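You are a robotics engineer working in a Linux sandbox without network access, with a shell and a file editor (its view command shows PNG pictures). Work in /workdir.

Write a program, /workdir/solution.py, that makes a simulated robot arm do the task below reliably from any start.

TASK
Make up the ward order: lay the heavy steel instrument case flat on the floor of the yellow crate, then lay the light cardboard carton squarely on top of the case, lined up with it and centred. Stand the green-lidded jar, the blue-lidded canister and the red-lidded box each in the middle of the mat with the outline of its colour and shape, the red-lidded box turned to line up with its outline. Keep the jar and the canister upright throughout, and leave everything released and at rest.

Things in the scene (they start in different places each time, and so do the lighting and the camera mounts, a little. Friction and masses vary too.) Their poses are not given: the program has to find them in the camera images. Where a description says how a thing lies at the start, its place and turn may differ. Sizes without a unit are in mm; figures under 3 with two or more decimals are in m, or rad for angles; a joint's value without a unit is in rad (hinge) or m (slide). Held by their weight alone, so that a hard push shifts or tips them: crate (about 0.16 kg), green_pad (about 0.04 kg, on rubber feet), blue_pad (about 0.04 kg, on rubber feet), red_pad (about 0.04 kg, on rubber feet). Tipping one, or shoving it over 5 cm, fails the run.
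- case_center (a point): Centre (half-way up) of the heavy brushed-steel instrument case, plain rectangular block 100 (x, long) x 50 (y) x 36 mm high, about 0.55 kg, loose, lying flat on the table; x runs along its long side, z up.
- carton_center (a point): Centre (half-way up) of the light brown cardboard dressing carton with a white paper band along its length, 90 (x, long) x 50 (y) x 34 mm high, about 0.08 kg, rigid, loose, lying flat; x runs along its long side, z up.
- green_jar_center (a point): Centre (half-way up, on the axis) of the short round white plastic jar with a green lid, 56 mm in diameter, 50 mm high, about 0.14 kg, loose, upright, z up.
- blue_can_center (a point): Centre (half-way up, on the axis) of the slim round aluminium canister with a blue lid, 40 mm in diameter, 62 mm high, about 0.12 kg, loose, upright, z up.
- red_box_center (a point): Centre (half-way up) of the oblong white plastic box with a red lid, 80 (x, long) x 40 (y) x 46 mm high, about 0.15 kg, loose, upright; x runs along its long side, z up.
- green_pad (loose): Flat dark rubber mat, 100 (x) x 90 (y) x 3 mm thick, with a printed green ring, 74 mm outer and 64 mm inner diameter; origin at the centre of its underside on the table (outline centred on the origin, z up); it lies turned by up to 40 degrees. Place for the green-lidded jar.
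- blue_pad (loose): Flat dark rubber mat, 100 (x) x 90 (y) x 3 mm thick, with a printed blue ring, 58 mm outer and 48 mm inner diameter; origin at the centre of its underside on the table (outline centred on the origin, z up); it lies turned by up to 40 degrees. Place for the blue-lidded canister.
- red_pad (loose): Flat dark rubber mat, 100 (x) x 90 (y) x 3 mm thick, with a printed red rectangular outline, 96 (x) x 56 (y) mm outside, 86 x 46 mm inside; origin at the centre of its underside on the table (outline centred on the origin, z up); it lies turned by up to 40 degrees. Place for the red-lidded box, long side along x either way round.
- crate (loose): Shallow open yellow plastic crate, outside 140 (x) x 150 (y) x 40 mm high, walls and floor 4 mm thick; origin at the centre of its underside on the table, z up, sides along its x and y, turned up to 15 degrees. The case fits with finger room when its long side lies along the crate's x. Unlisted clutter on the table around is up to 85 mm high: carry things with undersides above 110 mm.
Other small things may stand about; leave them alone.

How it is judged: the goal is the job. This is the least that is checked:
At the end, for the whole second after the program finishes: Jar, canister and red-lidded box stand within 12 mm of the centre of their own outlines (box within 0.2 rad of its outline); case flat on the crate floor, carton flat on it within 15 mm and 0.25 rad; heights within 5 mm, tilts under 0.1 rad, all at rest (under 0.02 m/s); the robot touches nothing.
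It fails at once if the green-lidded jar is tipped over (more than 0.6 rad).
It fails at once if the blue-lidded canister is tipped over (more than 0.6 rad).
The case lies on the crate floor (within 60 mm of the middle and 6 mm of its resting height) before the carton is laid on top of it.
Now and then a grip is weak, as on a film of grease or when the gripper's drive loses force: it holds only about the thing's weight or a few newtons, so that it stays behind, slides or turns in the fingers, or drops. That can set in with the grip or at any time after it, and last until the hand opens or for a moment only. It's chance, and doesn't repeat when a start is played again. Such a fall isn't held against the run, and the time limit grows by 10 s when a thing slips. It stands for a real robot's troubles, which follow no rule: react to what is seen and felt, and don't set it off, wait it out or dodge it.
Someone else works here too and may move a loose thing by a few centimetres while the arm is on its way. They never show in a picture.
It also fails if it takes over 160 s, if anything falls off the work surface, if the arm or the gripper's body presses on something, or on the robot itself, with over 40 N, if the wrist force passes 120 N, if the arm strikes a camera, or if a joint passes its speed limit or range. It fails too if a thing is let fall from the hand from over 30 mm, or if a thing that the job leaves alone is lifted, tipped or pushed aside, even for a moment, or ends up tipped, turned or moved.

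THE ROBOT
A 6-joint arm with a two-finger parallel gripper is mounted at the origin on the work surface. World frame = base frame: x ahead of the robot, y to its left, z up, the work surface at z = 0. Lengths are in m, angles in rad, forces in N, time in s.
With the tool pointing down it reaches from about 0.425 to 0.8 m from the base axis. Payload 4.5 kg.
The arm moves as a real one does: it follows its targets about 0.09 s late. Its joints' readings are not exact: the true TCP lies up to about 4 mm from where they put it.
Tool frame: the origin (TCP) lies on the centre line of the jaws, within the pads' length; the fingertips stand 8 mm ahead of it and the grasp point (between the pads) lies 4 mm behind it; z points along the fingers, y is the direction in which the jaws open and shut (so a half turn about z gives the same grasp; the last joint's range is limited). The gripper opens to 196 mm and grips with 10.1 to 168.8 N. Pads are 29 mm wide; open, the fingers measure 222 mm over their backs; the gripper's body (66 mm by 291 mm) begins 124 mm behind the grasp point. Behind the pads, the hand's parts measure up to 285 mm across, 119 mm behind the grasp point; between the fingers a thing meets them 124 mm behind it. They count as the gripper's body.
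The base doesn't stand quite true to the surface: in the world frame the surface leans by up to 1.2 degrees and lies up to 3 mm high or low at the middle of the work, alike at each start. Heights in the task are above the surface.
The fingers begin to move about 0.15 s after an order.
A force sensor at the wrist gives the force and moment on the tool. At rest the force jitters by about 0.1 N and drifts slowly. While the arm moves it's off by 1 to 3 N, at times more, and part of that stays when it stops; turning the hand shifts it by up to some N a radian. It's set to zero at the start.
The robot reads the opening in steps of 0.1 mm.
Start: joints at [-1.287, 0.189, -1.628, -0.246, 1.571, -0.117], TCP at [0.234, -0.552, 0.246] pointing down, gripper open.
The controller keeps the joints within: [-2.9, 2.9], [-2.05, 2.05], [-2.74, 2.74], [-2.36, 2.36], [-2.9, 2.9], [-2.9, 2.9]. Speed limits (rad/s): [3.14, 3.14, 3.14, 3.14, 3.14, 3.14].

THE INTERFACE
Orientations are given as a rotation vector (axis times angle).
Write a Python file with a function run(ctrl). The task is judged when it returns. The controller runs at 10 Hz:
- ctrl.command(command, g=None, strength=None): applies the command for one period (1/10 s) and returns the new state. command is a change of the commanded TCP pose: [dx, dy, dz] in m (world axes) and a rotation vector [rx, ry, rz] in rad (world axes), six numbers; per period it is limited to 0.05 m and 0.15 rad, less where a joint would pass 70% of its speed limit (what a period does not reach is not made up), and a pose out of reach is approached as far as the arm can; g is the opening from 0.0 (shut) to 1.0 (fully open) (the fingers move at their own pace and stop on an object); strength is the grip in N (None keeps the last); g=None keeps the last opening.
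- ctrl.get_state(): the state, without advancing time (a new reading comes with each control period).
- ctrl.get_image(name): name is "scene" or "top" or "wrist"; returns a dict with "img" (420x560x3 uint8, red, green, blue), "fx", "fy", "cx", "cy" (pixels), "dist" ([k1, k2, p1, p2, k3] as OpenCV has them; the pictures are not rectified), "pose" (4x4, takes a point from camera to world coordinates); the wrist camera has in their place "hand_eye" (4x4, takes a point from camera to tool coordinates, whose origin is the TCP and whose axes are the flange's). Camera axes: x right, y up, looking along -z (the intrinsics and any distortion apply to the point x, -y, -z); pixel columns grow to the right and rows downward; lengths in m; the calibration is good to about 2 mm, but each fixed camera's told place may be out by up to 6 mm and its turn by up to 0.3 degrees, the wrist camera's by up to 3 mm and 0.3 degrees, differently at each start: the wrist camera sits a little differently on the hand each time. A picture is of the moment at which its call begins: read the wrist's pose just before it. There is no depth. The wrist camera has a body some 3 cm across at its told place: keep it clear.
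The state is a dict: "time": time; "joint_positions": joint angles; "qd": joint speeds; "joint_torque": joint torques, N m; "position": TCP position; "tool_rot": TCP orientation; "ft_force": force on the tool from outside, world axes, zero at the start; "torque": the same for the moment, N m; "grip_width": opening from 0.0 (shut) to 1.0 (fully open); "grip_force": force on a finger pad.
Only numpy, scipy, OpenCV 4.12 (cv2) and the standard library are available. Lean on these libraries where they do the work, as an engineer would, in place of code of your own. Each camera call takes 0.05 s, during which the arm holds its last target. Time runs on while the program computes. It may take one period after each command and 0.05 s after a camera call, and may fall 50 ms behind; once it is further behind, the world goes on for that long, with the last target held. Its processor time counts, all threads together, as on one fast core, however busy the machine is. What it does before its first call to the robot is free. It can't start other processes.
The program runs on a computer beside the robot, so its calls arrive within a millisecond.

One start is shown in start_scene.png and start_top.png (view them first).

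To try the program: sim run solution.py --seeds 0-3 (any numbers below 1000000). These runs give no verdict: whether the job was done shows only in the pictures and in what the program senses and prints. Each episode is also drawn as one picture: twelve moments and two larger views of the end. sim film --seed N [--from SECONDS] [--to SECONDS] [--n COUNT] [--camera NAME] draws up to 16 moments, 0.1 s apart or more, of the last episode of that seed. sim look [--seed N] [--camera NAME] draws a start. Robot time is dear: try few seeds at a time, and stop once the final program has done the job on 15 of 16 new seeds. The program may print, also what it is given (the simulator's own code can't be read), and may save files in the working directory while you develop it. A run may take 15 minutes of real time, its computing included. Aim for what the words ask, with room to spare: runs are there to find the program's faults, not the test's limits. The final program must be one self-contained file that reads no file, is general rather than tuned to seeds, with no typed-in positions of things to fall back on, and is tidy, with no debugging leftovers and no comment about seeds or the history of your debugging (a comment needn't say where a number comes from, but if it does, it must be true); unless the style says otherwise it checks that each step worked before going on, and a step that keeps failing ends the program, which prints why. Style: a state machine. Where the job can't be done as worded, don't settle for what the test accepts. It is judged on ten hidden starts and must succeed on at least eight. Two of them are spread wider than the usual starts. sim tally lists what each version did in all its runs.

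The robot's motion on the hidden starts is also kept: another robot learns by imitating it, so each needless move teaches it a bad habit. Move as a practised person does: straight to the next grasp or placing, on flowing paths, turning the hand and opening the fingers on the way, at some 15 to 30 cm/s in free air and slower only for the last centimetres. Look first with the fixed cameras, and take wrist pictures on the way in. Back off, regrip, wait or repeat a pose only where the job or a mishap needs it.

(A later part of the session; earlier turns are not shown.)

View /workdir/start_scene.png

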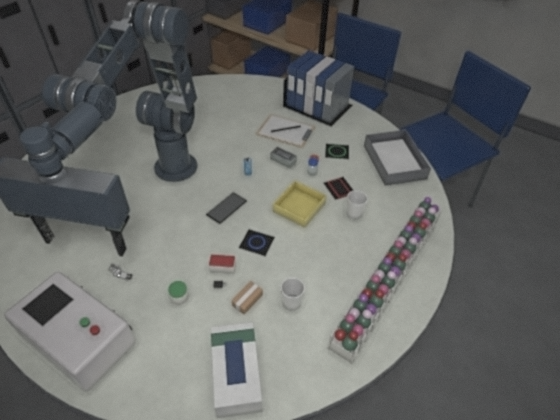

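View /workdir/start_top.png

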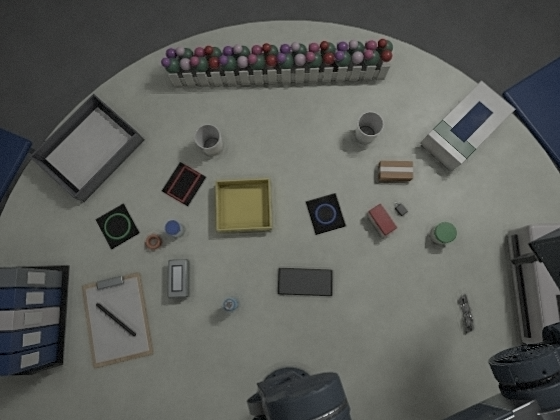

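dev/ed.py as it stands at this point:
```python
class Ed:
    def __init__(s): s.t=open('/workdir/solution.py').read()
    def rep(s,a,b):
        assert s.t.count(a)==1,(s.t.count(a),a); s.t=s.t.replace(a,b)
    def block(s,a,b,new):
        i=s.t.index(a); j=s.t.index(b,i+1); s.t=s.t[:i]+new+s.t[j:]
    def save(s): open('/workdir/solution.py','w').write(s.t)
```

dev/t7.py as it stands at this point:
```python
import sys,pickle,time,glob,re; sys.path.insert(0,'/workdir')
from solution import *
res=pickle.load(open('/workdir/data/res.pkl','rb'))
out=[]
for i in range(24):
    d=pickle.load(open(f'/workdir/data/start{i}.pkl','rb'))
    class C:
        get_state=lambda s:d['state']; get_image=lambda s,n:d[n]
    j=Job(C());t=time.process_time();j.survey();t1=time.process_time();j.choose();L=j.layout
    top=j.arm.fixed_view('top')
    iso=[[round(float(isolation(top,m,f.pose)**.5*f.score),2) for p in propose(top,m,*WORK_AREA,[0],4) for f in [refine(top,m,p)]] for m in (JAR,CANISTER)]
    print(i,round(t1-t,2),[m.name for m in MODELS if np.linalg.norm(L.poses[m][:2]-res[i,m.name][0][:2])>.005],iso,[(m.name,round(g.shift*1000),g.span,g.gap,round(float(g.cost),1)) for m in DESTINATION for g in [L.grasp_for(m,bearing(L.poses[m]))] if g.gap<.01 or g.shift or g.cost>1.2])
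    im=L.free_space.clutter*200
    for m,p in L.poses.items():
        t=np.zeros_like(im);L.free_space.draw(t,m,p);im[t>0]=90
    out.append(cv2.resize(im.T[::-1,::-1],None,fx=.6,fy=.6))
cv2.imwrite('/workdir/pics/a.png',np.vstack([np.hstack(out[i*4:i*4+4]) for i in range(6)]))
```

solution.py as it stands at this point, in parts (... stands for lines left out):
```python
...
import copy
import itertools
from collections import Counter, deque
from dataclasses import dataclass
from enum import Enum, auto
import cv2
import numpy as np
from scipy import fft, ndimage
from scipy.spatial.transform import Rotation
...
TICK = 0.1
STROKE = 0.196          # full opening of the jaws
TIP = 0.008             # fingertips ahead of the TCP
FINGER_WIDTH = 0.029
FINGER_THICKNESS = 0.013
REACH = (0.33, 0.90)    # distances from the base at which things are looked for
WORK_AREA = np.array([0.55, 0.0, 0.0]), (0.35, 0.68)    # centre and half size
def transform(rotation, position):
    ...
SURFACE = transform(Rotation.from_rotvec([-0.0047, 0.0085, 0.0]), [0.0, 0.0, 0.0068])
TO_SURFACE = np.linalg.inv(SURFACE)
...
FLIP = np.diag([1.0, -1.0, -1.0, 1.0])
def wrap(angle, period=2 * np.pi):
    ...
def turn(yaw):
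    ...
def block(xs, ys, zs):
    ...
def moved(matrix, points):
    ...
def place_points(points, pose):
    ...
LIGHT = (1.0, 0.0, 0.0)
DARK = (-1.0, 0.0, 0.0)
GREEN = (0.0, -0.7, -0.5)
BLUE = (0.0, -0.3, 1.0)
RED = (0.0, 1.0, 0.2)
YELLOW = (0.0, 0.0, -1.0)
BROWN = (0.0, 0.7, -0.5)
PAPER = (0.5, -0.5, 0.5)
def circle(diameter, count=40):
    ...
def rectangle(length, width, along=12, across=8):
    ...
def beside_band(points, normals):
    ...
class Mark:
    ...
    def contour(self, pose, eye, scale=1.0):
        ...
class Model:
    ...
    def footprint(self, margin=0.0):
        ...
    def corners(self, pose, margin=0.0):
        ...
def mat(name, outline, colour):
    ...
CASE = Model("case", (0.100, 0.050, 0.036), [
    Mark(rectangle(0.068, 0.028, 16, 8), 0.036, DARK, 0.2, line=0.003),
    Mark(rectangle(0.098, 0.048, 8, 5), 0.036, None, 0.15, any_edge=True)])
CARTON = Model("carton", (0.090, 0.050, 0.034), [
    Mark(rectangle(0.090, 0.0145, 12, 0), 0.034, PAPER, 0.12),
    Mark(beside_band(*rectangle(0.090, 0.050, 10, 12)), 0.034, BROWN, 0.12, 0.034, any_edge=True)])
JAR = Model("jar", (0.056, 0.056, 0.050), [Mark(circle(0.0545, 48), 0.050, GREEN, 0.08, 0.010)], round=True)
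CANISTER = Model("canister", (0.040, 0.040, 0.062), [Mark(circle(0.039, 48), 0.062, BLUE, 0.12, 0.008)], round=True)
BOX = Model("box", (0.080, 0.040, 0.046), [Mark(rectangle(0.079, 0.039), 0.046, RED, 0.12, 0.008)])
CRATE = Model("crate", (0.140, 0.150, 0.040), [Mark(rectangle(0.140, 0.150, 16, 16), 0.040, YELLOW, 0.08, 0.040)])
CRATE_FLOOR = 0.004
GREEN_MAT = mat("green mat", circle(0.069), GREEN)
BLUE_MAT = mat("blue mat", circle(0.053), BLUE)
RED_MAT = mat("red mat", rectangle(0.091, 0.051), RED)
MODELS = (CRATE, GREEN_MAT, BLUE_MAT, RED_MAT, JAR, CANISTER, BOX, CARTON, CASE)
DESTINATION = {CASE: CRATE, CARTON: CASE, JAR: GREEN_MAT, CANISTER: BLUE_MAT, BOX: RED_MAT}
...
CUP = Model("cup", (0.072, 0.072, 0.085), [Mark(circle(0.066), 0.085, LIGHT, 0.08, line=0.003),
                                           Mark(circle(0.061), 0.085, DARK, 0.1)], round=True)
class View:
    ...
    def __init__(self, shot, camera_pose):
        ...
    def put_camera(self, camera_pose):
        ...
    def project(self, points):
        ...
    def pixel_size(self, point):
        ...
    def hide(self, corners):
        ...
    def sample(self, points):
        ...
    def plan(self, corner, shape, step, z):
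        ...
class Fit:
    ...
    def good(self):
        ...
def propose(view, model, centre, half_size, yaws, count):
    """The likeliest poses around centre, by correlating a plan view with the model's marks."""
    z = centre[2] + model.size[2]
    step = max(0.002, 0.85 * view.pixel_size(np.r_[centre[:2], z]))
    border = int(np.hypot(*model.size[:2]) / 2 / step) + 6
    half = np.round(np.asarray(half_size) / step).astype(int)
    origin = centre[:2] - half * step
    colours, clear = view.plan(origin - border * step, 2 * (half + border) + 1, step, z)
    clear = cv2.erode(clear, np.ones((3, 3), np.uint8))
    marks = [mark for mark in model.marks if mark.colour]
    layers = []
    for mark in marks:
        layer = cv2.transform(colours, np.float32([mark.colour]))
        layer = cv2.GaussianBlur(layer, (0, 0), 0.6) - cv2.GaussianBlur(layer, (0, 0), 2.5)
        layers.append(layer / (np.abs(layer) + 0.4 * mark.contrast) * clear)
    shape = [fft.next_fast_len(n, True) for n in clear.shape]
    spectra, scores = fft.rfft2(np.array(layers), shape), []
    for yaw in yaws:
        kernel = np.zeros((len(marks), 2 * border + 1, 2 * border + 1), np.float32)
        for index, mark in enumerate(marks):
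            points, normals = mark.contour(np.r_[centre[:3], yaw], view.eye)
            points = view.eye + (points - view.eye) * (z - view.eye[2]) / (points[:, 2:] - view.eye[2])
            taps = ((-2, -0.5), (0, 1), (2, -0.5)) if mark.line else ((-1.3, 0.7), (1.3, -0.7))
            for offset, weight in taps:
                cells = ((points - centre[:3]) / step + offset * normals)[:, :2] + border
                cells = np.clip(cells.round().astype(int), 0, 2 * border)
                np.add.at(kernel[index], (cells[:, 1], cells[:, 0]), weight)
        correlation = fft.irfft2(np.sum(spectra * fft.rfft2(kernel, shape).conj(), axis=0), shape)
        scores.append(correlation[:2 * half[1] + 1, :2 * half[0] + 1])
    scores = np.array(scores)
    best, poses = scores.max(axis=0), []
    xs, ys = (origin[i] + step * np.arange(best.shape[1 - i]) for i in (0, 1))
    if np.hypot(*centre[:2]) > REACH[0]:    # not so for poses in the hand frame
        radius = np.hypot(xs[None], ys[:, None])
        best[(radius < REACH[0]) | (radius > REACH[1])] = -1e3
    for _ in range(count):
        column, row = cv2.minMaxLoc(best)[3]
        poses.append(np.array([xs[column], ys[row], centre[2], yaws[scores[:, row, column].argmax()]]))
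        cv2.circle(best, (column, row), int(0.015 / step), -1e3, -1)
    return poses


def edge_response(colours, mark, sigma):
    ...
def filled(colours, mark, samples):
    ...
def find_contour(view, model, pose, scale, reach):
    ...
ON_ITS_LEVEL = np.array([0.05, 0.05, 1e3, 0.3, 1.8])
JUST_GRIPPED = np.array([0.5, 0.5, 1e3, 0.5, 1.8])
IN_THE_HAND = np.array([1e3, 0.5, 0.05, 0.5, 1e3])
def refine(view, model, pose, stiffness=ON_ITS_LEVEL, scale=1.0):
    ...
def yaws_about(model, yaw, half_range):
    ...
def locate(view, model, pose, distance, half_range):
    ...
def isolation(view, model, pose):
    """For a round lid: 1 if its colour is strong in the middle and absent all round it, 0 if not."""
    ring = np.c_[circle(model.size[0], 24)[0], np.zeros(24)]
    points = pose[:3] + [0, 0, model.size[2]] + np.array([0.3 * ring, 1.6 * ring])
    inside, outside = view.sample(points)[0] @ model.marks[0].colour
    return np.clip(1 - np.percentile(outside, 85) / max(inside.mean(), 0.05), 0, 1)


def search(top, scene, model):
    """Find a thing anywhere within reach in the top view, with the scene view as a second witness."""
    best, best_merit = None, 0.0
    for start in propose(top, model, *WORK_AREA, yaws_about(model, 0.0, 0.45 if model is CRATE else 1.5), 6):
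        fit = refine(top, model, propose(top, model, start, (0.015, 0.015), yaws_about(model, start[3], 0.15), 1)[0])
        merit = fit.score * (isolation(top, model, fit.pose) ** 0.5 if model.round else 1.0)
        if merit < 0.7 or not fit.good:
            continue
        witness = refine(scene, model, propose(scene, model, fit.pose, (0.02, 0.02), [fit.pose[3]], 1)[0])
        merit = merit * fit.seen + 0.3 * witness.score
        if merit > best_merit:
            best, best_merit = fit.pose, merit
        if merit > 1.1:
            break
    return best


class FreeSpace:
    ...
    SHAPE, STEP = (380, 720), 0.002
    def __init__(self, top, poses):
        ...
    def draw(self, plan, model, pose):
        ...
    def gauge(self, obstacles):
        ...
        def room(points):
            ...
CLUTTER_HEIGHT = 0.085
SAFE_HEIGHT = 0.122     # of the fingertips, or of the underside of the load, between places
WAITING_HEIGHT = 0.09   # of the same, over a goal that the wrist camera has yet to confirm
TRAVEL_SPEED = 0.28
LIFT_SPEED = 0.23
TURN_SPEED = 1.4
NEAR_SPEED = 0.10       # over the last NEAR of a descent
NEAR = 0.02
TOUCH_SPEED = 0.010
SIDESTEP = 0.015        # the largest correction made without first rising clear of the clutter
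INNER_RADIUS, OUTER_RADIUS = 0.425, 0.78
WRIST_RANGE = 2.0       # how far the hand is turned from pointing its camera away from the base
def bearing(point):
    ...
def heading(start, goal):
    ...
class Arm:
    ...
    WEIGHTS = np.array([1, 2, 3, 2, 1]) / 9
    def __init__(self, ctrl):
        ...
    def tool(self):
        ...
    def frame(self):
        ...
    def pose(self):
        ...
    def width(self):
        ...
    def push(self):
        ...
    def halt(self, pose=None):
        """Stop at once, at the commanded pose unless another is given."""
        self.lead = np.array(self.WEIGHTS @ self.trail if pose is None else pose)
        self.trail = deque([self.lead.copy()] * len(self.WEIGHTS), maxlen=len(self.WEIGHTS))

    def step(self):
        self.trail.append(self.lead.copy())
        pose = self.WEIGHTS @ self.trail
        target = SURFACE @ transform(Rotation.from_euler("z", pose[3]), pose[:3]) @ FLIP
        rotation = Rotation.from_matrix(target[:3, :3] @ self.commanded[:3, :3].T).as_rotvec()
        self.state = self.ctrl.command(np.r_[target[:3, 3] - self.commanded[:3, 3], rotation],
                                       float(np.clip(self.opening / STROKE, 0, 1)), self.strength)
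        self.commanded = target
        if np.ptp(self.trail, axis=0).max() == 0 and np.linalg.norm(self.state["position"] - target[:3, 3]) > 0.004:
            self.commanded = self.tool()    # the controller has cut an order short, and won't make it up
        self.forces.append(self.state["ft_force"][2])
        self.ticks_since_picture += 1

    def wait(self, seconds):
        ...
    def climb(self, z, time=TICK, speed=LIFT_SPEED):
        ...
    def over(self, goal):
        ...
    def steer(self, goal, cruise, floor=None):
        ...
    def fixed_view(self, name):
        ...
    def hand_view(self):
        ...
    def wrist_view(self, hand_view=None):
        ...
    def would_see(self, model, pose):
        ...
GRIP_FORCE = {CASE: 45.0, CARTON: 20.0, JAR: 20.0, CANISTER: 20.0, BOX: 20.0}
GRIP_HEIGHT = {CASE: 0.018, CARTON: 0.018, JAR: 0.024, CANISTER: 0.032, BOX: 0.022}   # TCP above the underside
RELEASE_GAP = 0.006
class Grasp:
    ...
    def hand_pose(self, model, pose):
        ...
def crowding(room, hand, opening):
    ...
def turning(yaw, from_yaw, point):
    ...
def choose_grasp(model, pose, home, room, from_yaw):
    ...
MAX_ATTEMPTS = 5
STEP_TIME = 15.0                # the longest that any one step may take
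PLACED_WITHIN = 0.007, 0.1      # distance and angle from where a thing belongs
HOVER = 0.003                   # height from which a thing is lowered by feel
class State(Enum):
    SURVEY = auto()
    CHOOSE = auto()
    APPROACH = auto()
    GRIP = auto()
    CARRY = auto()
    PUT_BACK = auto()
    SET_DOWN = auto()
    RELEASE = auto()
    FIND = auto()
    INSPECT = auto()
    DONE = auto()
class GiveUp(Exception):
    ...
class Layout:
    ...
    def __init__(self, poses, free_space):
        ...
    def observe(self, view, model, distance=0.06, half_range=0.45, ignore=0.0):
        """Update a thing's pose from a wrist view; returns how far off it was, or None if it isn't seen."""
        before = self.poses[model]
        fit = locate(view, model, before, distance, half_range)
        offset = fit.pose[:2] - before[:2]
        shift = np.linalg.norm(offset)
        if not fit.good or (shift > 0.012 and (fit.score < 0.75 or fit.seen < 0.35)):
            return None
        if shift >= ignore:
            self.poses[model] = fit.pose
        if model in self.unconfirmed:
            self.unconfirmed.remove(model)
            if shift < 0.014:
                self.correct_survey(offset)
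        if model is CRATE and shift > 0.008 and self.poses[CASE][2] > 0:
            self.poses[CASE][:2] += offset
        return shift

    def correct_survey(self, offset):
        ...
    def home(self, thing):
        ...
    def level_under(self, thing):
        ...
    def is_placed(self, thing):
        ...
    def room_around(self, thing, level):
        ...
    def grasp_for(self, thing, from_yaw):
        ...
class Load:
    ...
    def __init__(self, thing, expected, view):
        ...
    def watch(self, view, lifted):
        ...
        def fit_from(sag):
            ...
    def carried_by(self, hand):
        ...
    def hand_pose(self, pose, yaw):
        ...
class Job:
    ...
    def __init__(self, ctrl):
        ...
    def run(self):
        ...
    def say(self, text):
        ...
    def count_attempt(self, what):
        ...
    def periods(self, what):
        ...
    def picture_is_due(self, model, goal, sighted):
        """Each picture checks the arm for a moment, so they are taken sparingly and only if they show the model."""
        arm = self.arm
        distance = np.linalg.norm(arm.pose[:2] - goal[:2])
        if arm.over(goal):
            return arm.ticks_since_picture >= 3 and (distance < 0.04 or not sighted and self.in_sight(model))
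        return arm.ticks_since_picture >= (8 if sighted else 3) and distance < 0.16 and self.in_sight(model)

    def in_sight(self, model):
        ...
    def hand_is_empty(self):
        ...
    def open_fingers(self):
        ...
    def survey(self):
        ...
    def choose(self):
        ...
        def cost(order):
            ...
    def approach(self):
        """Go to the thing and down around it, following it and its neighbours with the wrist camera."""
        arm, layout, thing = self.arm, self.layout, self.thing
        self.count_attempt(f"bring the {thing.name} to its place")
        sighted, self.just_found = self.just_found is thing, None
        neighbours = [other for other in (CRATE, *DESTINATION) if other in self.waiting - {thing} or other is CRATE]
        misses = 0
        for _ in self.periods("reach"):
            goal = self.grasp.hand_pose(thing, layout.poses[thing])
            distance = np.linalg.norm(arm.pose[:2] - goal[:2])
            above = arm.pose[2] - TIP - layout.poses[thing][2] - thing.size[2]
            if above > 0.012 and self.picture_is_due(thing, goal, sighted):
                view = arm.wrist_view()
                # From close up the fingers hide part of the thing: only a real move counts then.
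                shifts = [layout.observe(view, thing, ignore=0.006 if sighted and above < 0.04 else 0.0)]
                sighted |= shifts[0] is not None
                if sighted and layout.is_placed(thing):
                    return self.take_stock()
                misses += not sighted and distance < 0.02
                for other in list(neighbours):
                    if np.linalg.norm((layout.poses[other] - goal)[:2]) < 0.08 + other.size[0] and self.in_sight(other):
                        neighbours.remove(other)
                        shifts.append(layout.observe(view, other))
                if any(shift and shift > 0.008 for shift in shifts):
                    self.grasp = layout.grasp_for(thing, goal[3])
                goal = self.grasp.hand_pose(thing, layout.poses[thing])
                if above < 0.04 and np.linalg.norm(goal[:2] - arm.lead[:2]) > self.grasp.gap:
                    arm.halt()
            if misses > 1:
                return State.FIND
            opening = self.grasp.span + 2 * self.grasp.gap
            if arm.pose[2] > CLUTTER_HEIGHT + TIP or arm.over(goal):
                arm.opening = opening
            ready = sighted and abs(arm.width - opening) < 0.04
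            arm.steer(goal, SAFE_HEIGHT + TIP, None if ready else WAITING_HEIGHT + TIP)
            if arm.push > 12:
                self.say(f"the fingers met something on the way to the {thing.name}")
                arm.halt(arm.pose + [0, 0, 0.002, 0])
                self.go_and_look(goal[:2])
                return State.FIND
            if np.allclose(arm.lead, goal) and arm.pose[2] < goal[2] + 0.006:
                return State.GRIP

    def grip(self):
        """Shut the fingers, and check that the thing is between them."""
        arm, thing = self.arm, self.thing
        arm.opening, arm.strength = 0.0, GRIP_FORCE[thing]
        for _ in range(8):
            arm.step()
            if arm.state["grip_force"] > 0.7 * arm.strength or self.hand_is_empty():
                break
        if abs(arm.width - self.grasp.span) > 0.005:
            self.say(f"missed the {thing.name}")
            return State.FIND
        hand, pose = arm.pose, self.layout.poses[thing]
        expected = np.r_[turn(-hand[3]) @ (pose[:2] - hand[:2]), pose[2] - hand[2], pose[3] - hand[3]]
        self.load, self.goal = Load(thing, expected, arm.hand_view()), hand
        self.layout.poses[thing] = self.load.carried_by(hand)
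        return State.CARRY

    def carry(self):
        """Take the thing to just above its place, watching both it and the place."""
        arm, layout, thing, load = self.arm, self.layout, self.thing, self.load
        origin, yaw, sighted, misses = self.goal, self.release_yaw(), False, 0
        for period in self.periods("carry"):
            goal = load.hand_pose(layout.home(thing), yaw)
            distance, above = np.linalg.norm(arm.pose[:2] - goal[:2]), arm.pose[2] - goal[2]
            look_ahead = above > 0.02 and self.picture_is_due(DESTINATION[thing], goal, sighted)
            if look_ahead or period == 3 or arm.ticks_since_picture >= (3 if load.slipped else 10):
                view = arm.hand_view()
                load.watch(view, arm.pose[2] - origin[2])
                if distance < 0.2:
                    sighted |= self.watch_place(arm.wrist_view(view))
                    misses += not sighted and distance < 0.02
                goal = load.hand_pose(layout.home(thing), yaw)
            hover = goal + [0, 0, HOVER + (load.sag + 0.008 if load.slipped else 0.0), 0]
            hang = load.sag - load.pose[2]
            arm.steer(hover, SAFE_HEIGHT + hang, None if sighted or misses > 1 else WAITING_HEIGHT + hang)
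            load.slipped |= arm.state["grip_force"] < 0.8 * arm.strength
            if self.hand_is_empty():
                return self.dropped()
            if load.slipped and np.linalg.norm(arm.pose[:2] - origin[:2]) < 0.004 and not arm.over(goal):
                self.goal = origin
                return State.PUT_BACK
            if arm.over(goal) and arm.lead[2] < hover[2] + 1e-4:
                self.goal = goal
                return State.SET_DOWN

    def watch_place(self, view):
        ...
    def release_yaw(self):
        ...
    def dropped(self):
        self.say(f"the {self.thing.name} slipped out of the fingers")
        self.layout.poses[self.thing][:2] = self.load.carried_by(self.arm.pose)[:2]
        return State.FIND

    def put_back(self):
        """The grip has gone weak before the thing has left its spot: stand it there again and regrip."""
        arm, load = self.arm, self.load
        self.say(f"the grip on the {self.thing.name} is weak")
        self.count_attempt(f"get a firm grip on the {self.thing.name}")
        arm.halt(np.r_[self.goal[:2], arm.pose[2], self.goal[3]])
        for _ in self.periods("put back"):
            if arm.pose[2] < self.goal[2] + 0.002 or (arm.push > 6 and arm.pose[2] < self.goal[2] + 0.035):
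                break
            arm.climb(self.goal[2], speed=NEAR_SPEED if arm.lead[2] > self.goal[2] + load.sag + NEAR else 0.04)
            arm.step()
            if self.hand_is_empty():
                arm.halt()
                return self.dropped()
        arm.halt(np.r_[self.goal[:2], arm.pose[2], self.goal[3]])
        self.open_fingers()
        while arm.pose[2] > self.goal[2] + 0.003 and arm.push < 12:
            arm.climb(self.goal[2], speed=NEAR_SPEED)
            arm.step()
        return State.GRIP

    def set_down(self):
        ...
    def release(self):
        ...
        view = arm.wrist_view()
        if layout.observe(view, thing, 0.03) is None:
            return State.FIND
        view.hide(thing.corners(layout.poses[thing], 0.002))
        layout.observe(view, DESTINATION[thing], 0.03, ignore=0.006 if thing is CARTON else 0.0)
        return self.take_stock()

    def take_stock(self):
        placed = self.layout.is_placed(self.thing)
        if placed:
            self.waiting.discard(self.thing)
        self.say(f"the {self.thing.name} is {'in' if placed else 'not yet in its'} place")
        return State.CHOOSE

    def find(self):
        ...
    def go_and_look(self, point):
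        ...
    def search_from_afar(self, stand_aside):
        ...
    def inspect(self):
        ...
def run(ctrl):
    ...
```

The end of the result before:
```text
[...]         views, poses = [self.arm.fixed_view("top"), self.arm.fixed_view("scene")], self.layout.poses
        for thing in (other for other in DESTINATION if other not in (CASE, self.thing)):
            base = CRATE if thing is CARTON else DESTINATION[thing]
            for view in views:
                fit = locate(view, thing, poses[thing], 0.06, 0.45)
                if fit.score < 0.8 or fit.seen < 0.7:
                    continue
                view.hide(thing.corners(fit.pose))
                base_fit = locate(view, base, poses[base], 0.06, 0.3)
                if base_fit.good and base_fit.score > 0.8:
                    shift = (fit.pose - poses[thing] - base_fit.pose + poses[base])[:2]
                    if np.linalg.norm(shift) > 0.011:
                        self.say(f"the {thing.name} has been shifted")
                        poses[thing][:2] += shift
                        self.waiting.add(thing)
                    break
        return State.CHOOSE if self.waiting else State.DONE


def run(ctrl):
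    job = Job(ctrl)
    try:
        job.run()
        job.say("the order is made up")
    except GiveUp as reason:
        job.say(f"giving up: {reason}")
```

```bash
cd /workdir; python3 - <<'E'
import sys; sys.path.insert(0,'dev')
from ed import Ed
e=Ed()
e.rep('''        if np.ptp(self.trail, axis=0).max() == 0 and np.linalg.norm(self.state["position"] - target[:3, 3]) > 0.004:
''','''        self.ticks_at_rest = 0 if np.ptp(self.trail, axis=0).any() else self.ticks_at_rest + 1
        if self.ticks_at_rest % 4 == 3 and np.linalg.norm(self.state["position"] - target[:3, 3]) > 0.003:
''')
e.rep('''maxlen=len(self.WEIGHTS))
''','''maxlen=len(self.WEIGHTS))
        self.ticks_at_rest = 0
''')
e.rep('''    if np.hypot(*centre[:2]) > REACH[0]:    # not so for poses in the hand frame
        radius = np.hypot(xs[None], ys[:, None])
        best[(radius < REACH[0]) | (radius > REACH[1])] = -1e3
''','''    radius = np.hypot(xs[None], ys[:, None])
    best[(radius < REACH[0]) | (radius > REACH[1])] = -1e3
''')
e.rep('0.45 if model is CRATE','0.75 if model is CRATE')
e.rep('if merit < 0.7 or not fit.good','if merit < 0.6 or not fit.good')
e.rep('''def search(top, scene, model):
    """Find a thing anywhere within reach in the top view, with the scene view as a second witness."""''','''def search(view, other_view, model):
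    """Find a thing anywhere within reach in one fixed view, with the other as a second witness."""''')
e.block('    for start in propose(top, model, *WORK','        merit = merit * fit.seen','''    for start in propose(view, model, *WORK_AREA, yaws_about(model, 0.0, 0.75 if model is CRATE else 1.5), 6):
        start = propose(view, model, start, (0.015, 0.015), yaws_about(model, start[3], 0.15), 1)[0]
        fit = refine(view, model, start)
        merit = fit.score * (isolation(view, model, fit.pose) ** 0.5 if model.round else 1.0)
        if merit < 0.6 or not fit.good:
            continue
        witness = refine(other_view, model, propose(other_view, model, fit.pose, (0.02, 0.02), [fit.pose[3]], 1)[0])
''')
e.rep('(shift > 0.012 and (fit.score < 0.75 or fit.seen < 0.35))','(shift > 0.012 and fit.score < (0.75 if fit.seen > 0.35 else 0.9))')
e.rep('Each picture checks the arm for a moment, so they are taken sparingly and only if they show the model.','A picture holds the arm up for a moment, so they are taken sparingly, when the model is in sight.')
e.block('        neighbours = [other','            if misses > 1:','''        misses = 0
        for _ in self.periods("reach"):
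            goal = self.grasp.hand_pose(thing, layout.poses[thing])
            above = arm.pose[2] - TIP - layout.poses[thing][2] - thing.size[2]
            if above > 0.012 and self.picture_is_due(thing, goal, sighted):
                sighted |= self.watch_thing(close=sighted and above < 0.04)
                if sighted and layout.is_placed(thing):
                    return self.take_stock()
                misses += not sighted and np.linalg.norm(arm.pose[:2] - goal[:2]) < 0.02
                goal = self.grasp.hand_pose(thing, layout.poses[thing])
                if above < 0.04 and arm.lead[2] < arm.pose[2] and np.linalg.norm(goal[:2] - arm.lead[:2]) > 0.006:
                    arm.halt()
''')
e.rep('''    def grip(self):''','''    def watch_thing(self, close):
        """Look at the thing and its neighbours, and choose the grasp anew if one has moved. True if it is seen."""
        layout, thing, view = self.layout, self.thing, self.arm.wrist_view()
        # From close up the fingers hide part of the thing, so only a real move counts.
        shifts = [layout.observe(view, thing, ignore=0.006 if close else 0.0)]
        for other in () if close else (CRATE, *self.waiting - {thing}):
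            distance = np.linalg.norm((layout.poses[other] - layout.poses[thing])[:2])
            if distance < 0.08 + other.size[0] and self.in_sight(other):
                shifts.append(layout.observe(view, other))
        if any(shift and shift > 0.008 for shift in shifts):
            self.grasp = layout.grasp_for(thing, self.grasp.yaw)
        return shifts[0] is not None

    def grip(self):''')
e.rep('''        self.say(f"the {self.thing.name} slipped out of the fingers")
''','''        """The fingers have shut on nothing: stop going down, and note where the thing left them."""
        self.say(f"the {self.thing.name} slipped out of the fingers")
        if self.arm.lead[2] < self.arm.pose[2]:
            self.arm.halt(self.arm.pose)
''')
e.t=e.t.replace('''                arm.halt()
                return self.dropped()''','''                return self.dropped()''')
e.block('''        arm.halt(np.r_[self.goal[:2], arm.pose[2], self.goal[3]])
        for _ in''','            arm.climb(self.goal[2], speed=NEAR_SPEED if','''        arm.halt()
        arm.lead[[0, 1, 3]] = self.goal[[0, 1, 3]]
        for period in self.periods("put back"):
            touching = period > 3 and arm.push > 6      # at first the wrist feels the braking
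            if touching or (period > 0 and arm.pose[2] < self.goal[2] + 0.002):
                break
''')
e.rep('''            if arm.over(goal) and arm.lead[2] < hover[2] + 1e-4:
''','''            if arm.over(goal) and arm.lead[2] < hover[2] + 1e-4:
                if not sighted:
                    self.say(f"the {DESTINATION[thing].name} is hidden: going by where it was last seen")
''')
e.rep('''    def take_stock(self):
''','''    def take_stock(self):
        """Strike the thing off the list if it was just seen where it belongs."""
''')
e.save()
E
cat > dev/t9.py <<'E'
import sys,pickle,re; sys.path.insert(0,'/workdir')
from solution import *
res=pickle.load(open('/workdir/data/res.pkl','rb')); rng=np.random.default_rng(0); bad=0
for rep in range(2):
  for i in range(24):
    d=pickle.load(open(f'/workdir/data/start{i}.pkl','rb'))
    gain=(.6,1.4)[rep]*rng.uniform(.88,1.12,3); sat=rng.uniform(.7,1.1)
    for n in('top','scene'):
        im=d[n]['img'].astype(float); g=im.mean(2,keepdims=True); im=g+(im-g)*sat
        d[n]['img']=np.clip(im*gain+rng.normal(0,3,(420,560,1)),0,255).astype('u1')
    class C:
        get_state=lambda s:d['state']; get_image=lambda s,n:d[n]
    j=Job(C()); j.survey()
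    w=['none'] if j.layout is None else [m.name for m in MODELS if np.linalg.norm(j.layout.poses[m][:2]-res[i,m.name][0][:2])>.006 or (not m.round and m not in(GREEN_MAT,BLUE_MAT) and abs(wrap(j.layout.poses[m][3]-res[i,m.name][0][3],np.pi))>.1)]
    if w: print(rep,i,w,round(sat,2),dict(j.attempts)); bad+=1
print('bad',bad)
for blk in re.split(r'(?m)^(?=seed \d+:)',open('dev/last.log').read()+open('dev/all.log').read()):
    m=re.search(r'seed (\d+):.*?moved (\d+) mm at ([\d.]+) s',blk,re.S)
    if m and int(m[1])<24:
        log=pickle.load(open(f'data/run{m[1]}.pkl','rb'))[0]; s=min(log,key=lambda l:abs(l[1]['time']-float(m[3])))
        print(m[1],m[2],m[3],s[2],(s[1]['position']-res[int(m[1]),'jar'][0][:3]).round(2))
E
python3 dev/t9.py
```

```text
bad 0
3 25 2.0 ('approach', 'jar') [-0.19 -0.13  0.2 ]
8 16 3.1 ('approach', 'case') [-0.16  0.01  0.13]
9 22 1.9 ('approach', 'jar') [-0.02 -0.07  0.18]
13 32 1.6 ('approach', 'jar') [-0.17 -0.11  0.21]
16 20 4.4 ('carry', 'case') [-0.02 -0.24  0.15]
18 35 2.2 ('approach', 'canister') [-0.01 -0.16  0.16]
20 26 6.9 ('carry', 'box') [-0.1  -0.22  0.15]
23 27 6.2 ('carry', 'canister') [-0.08 -0.24  0.16]
```

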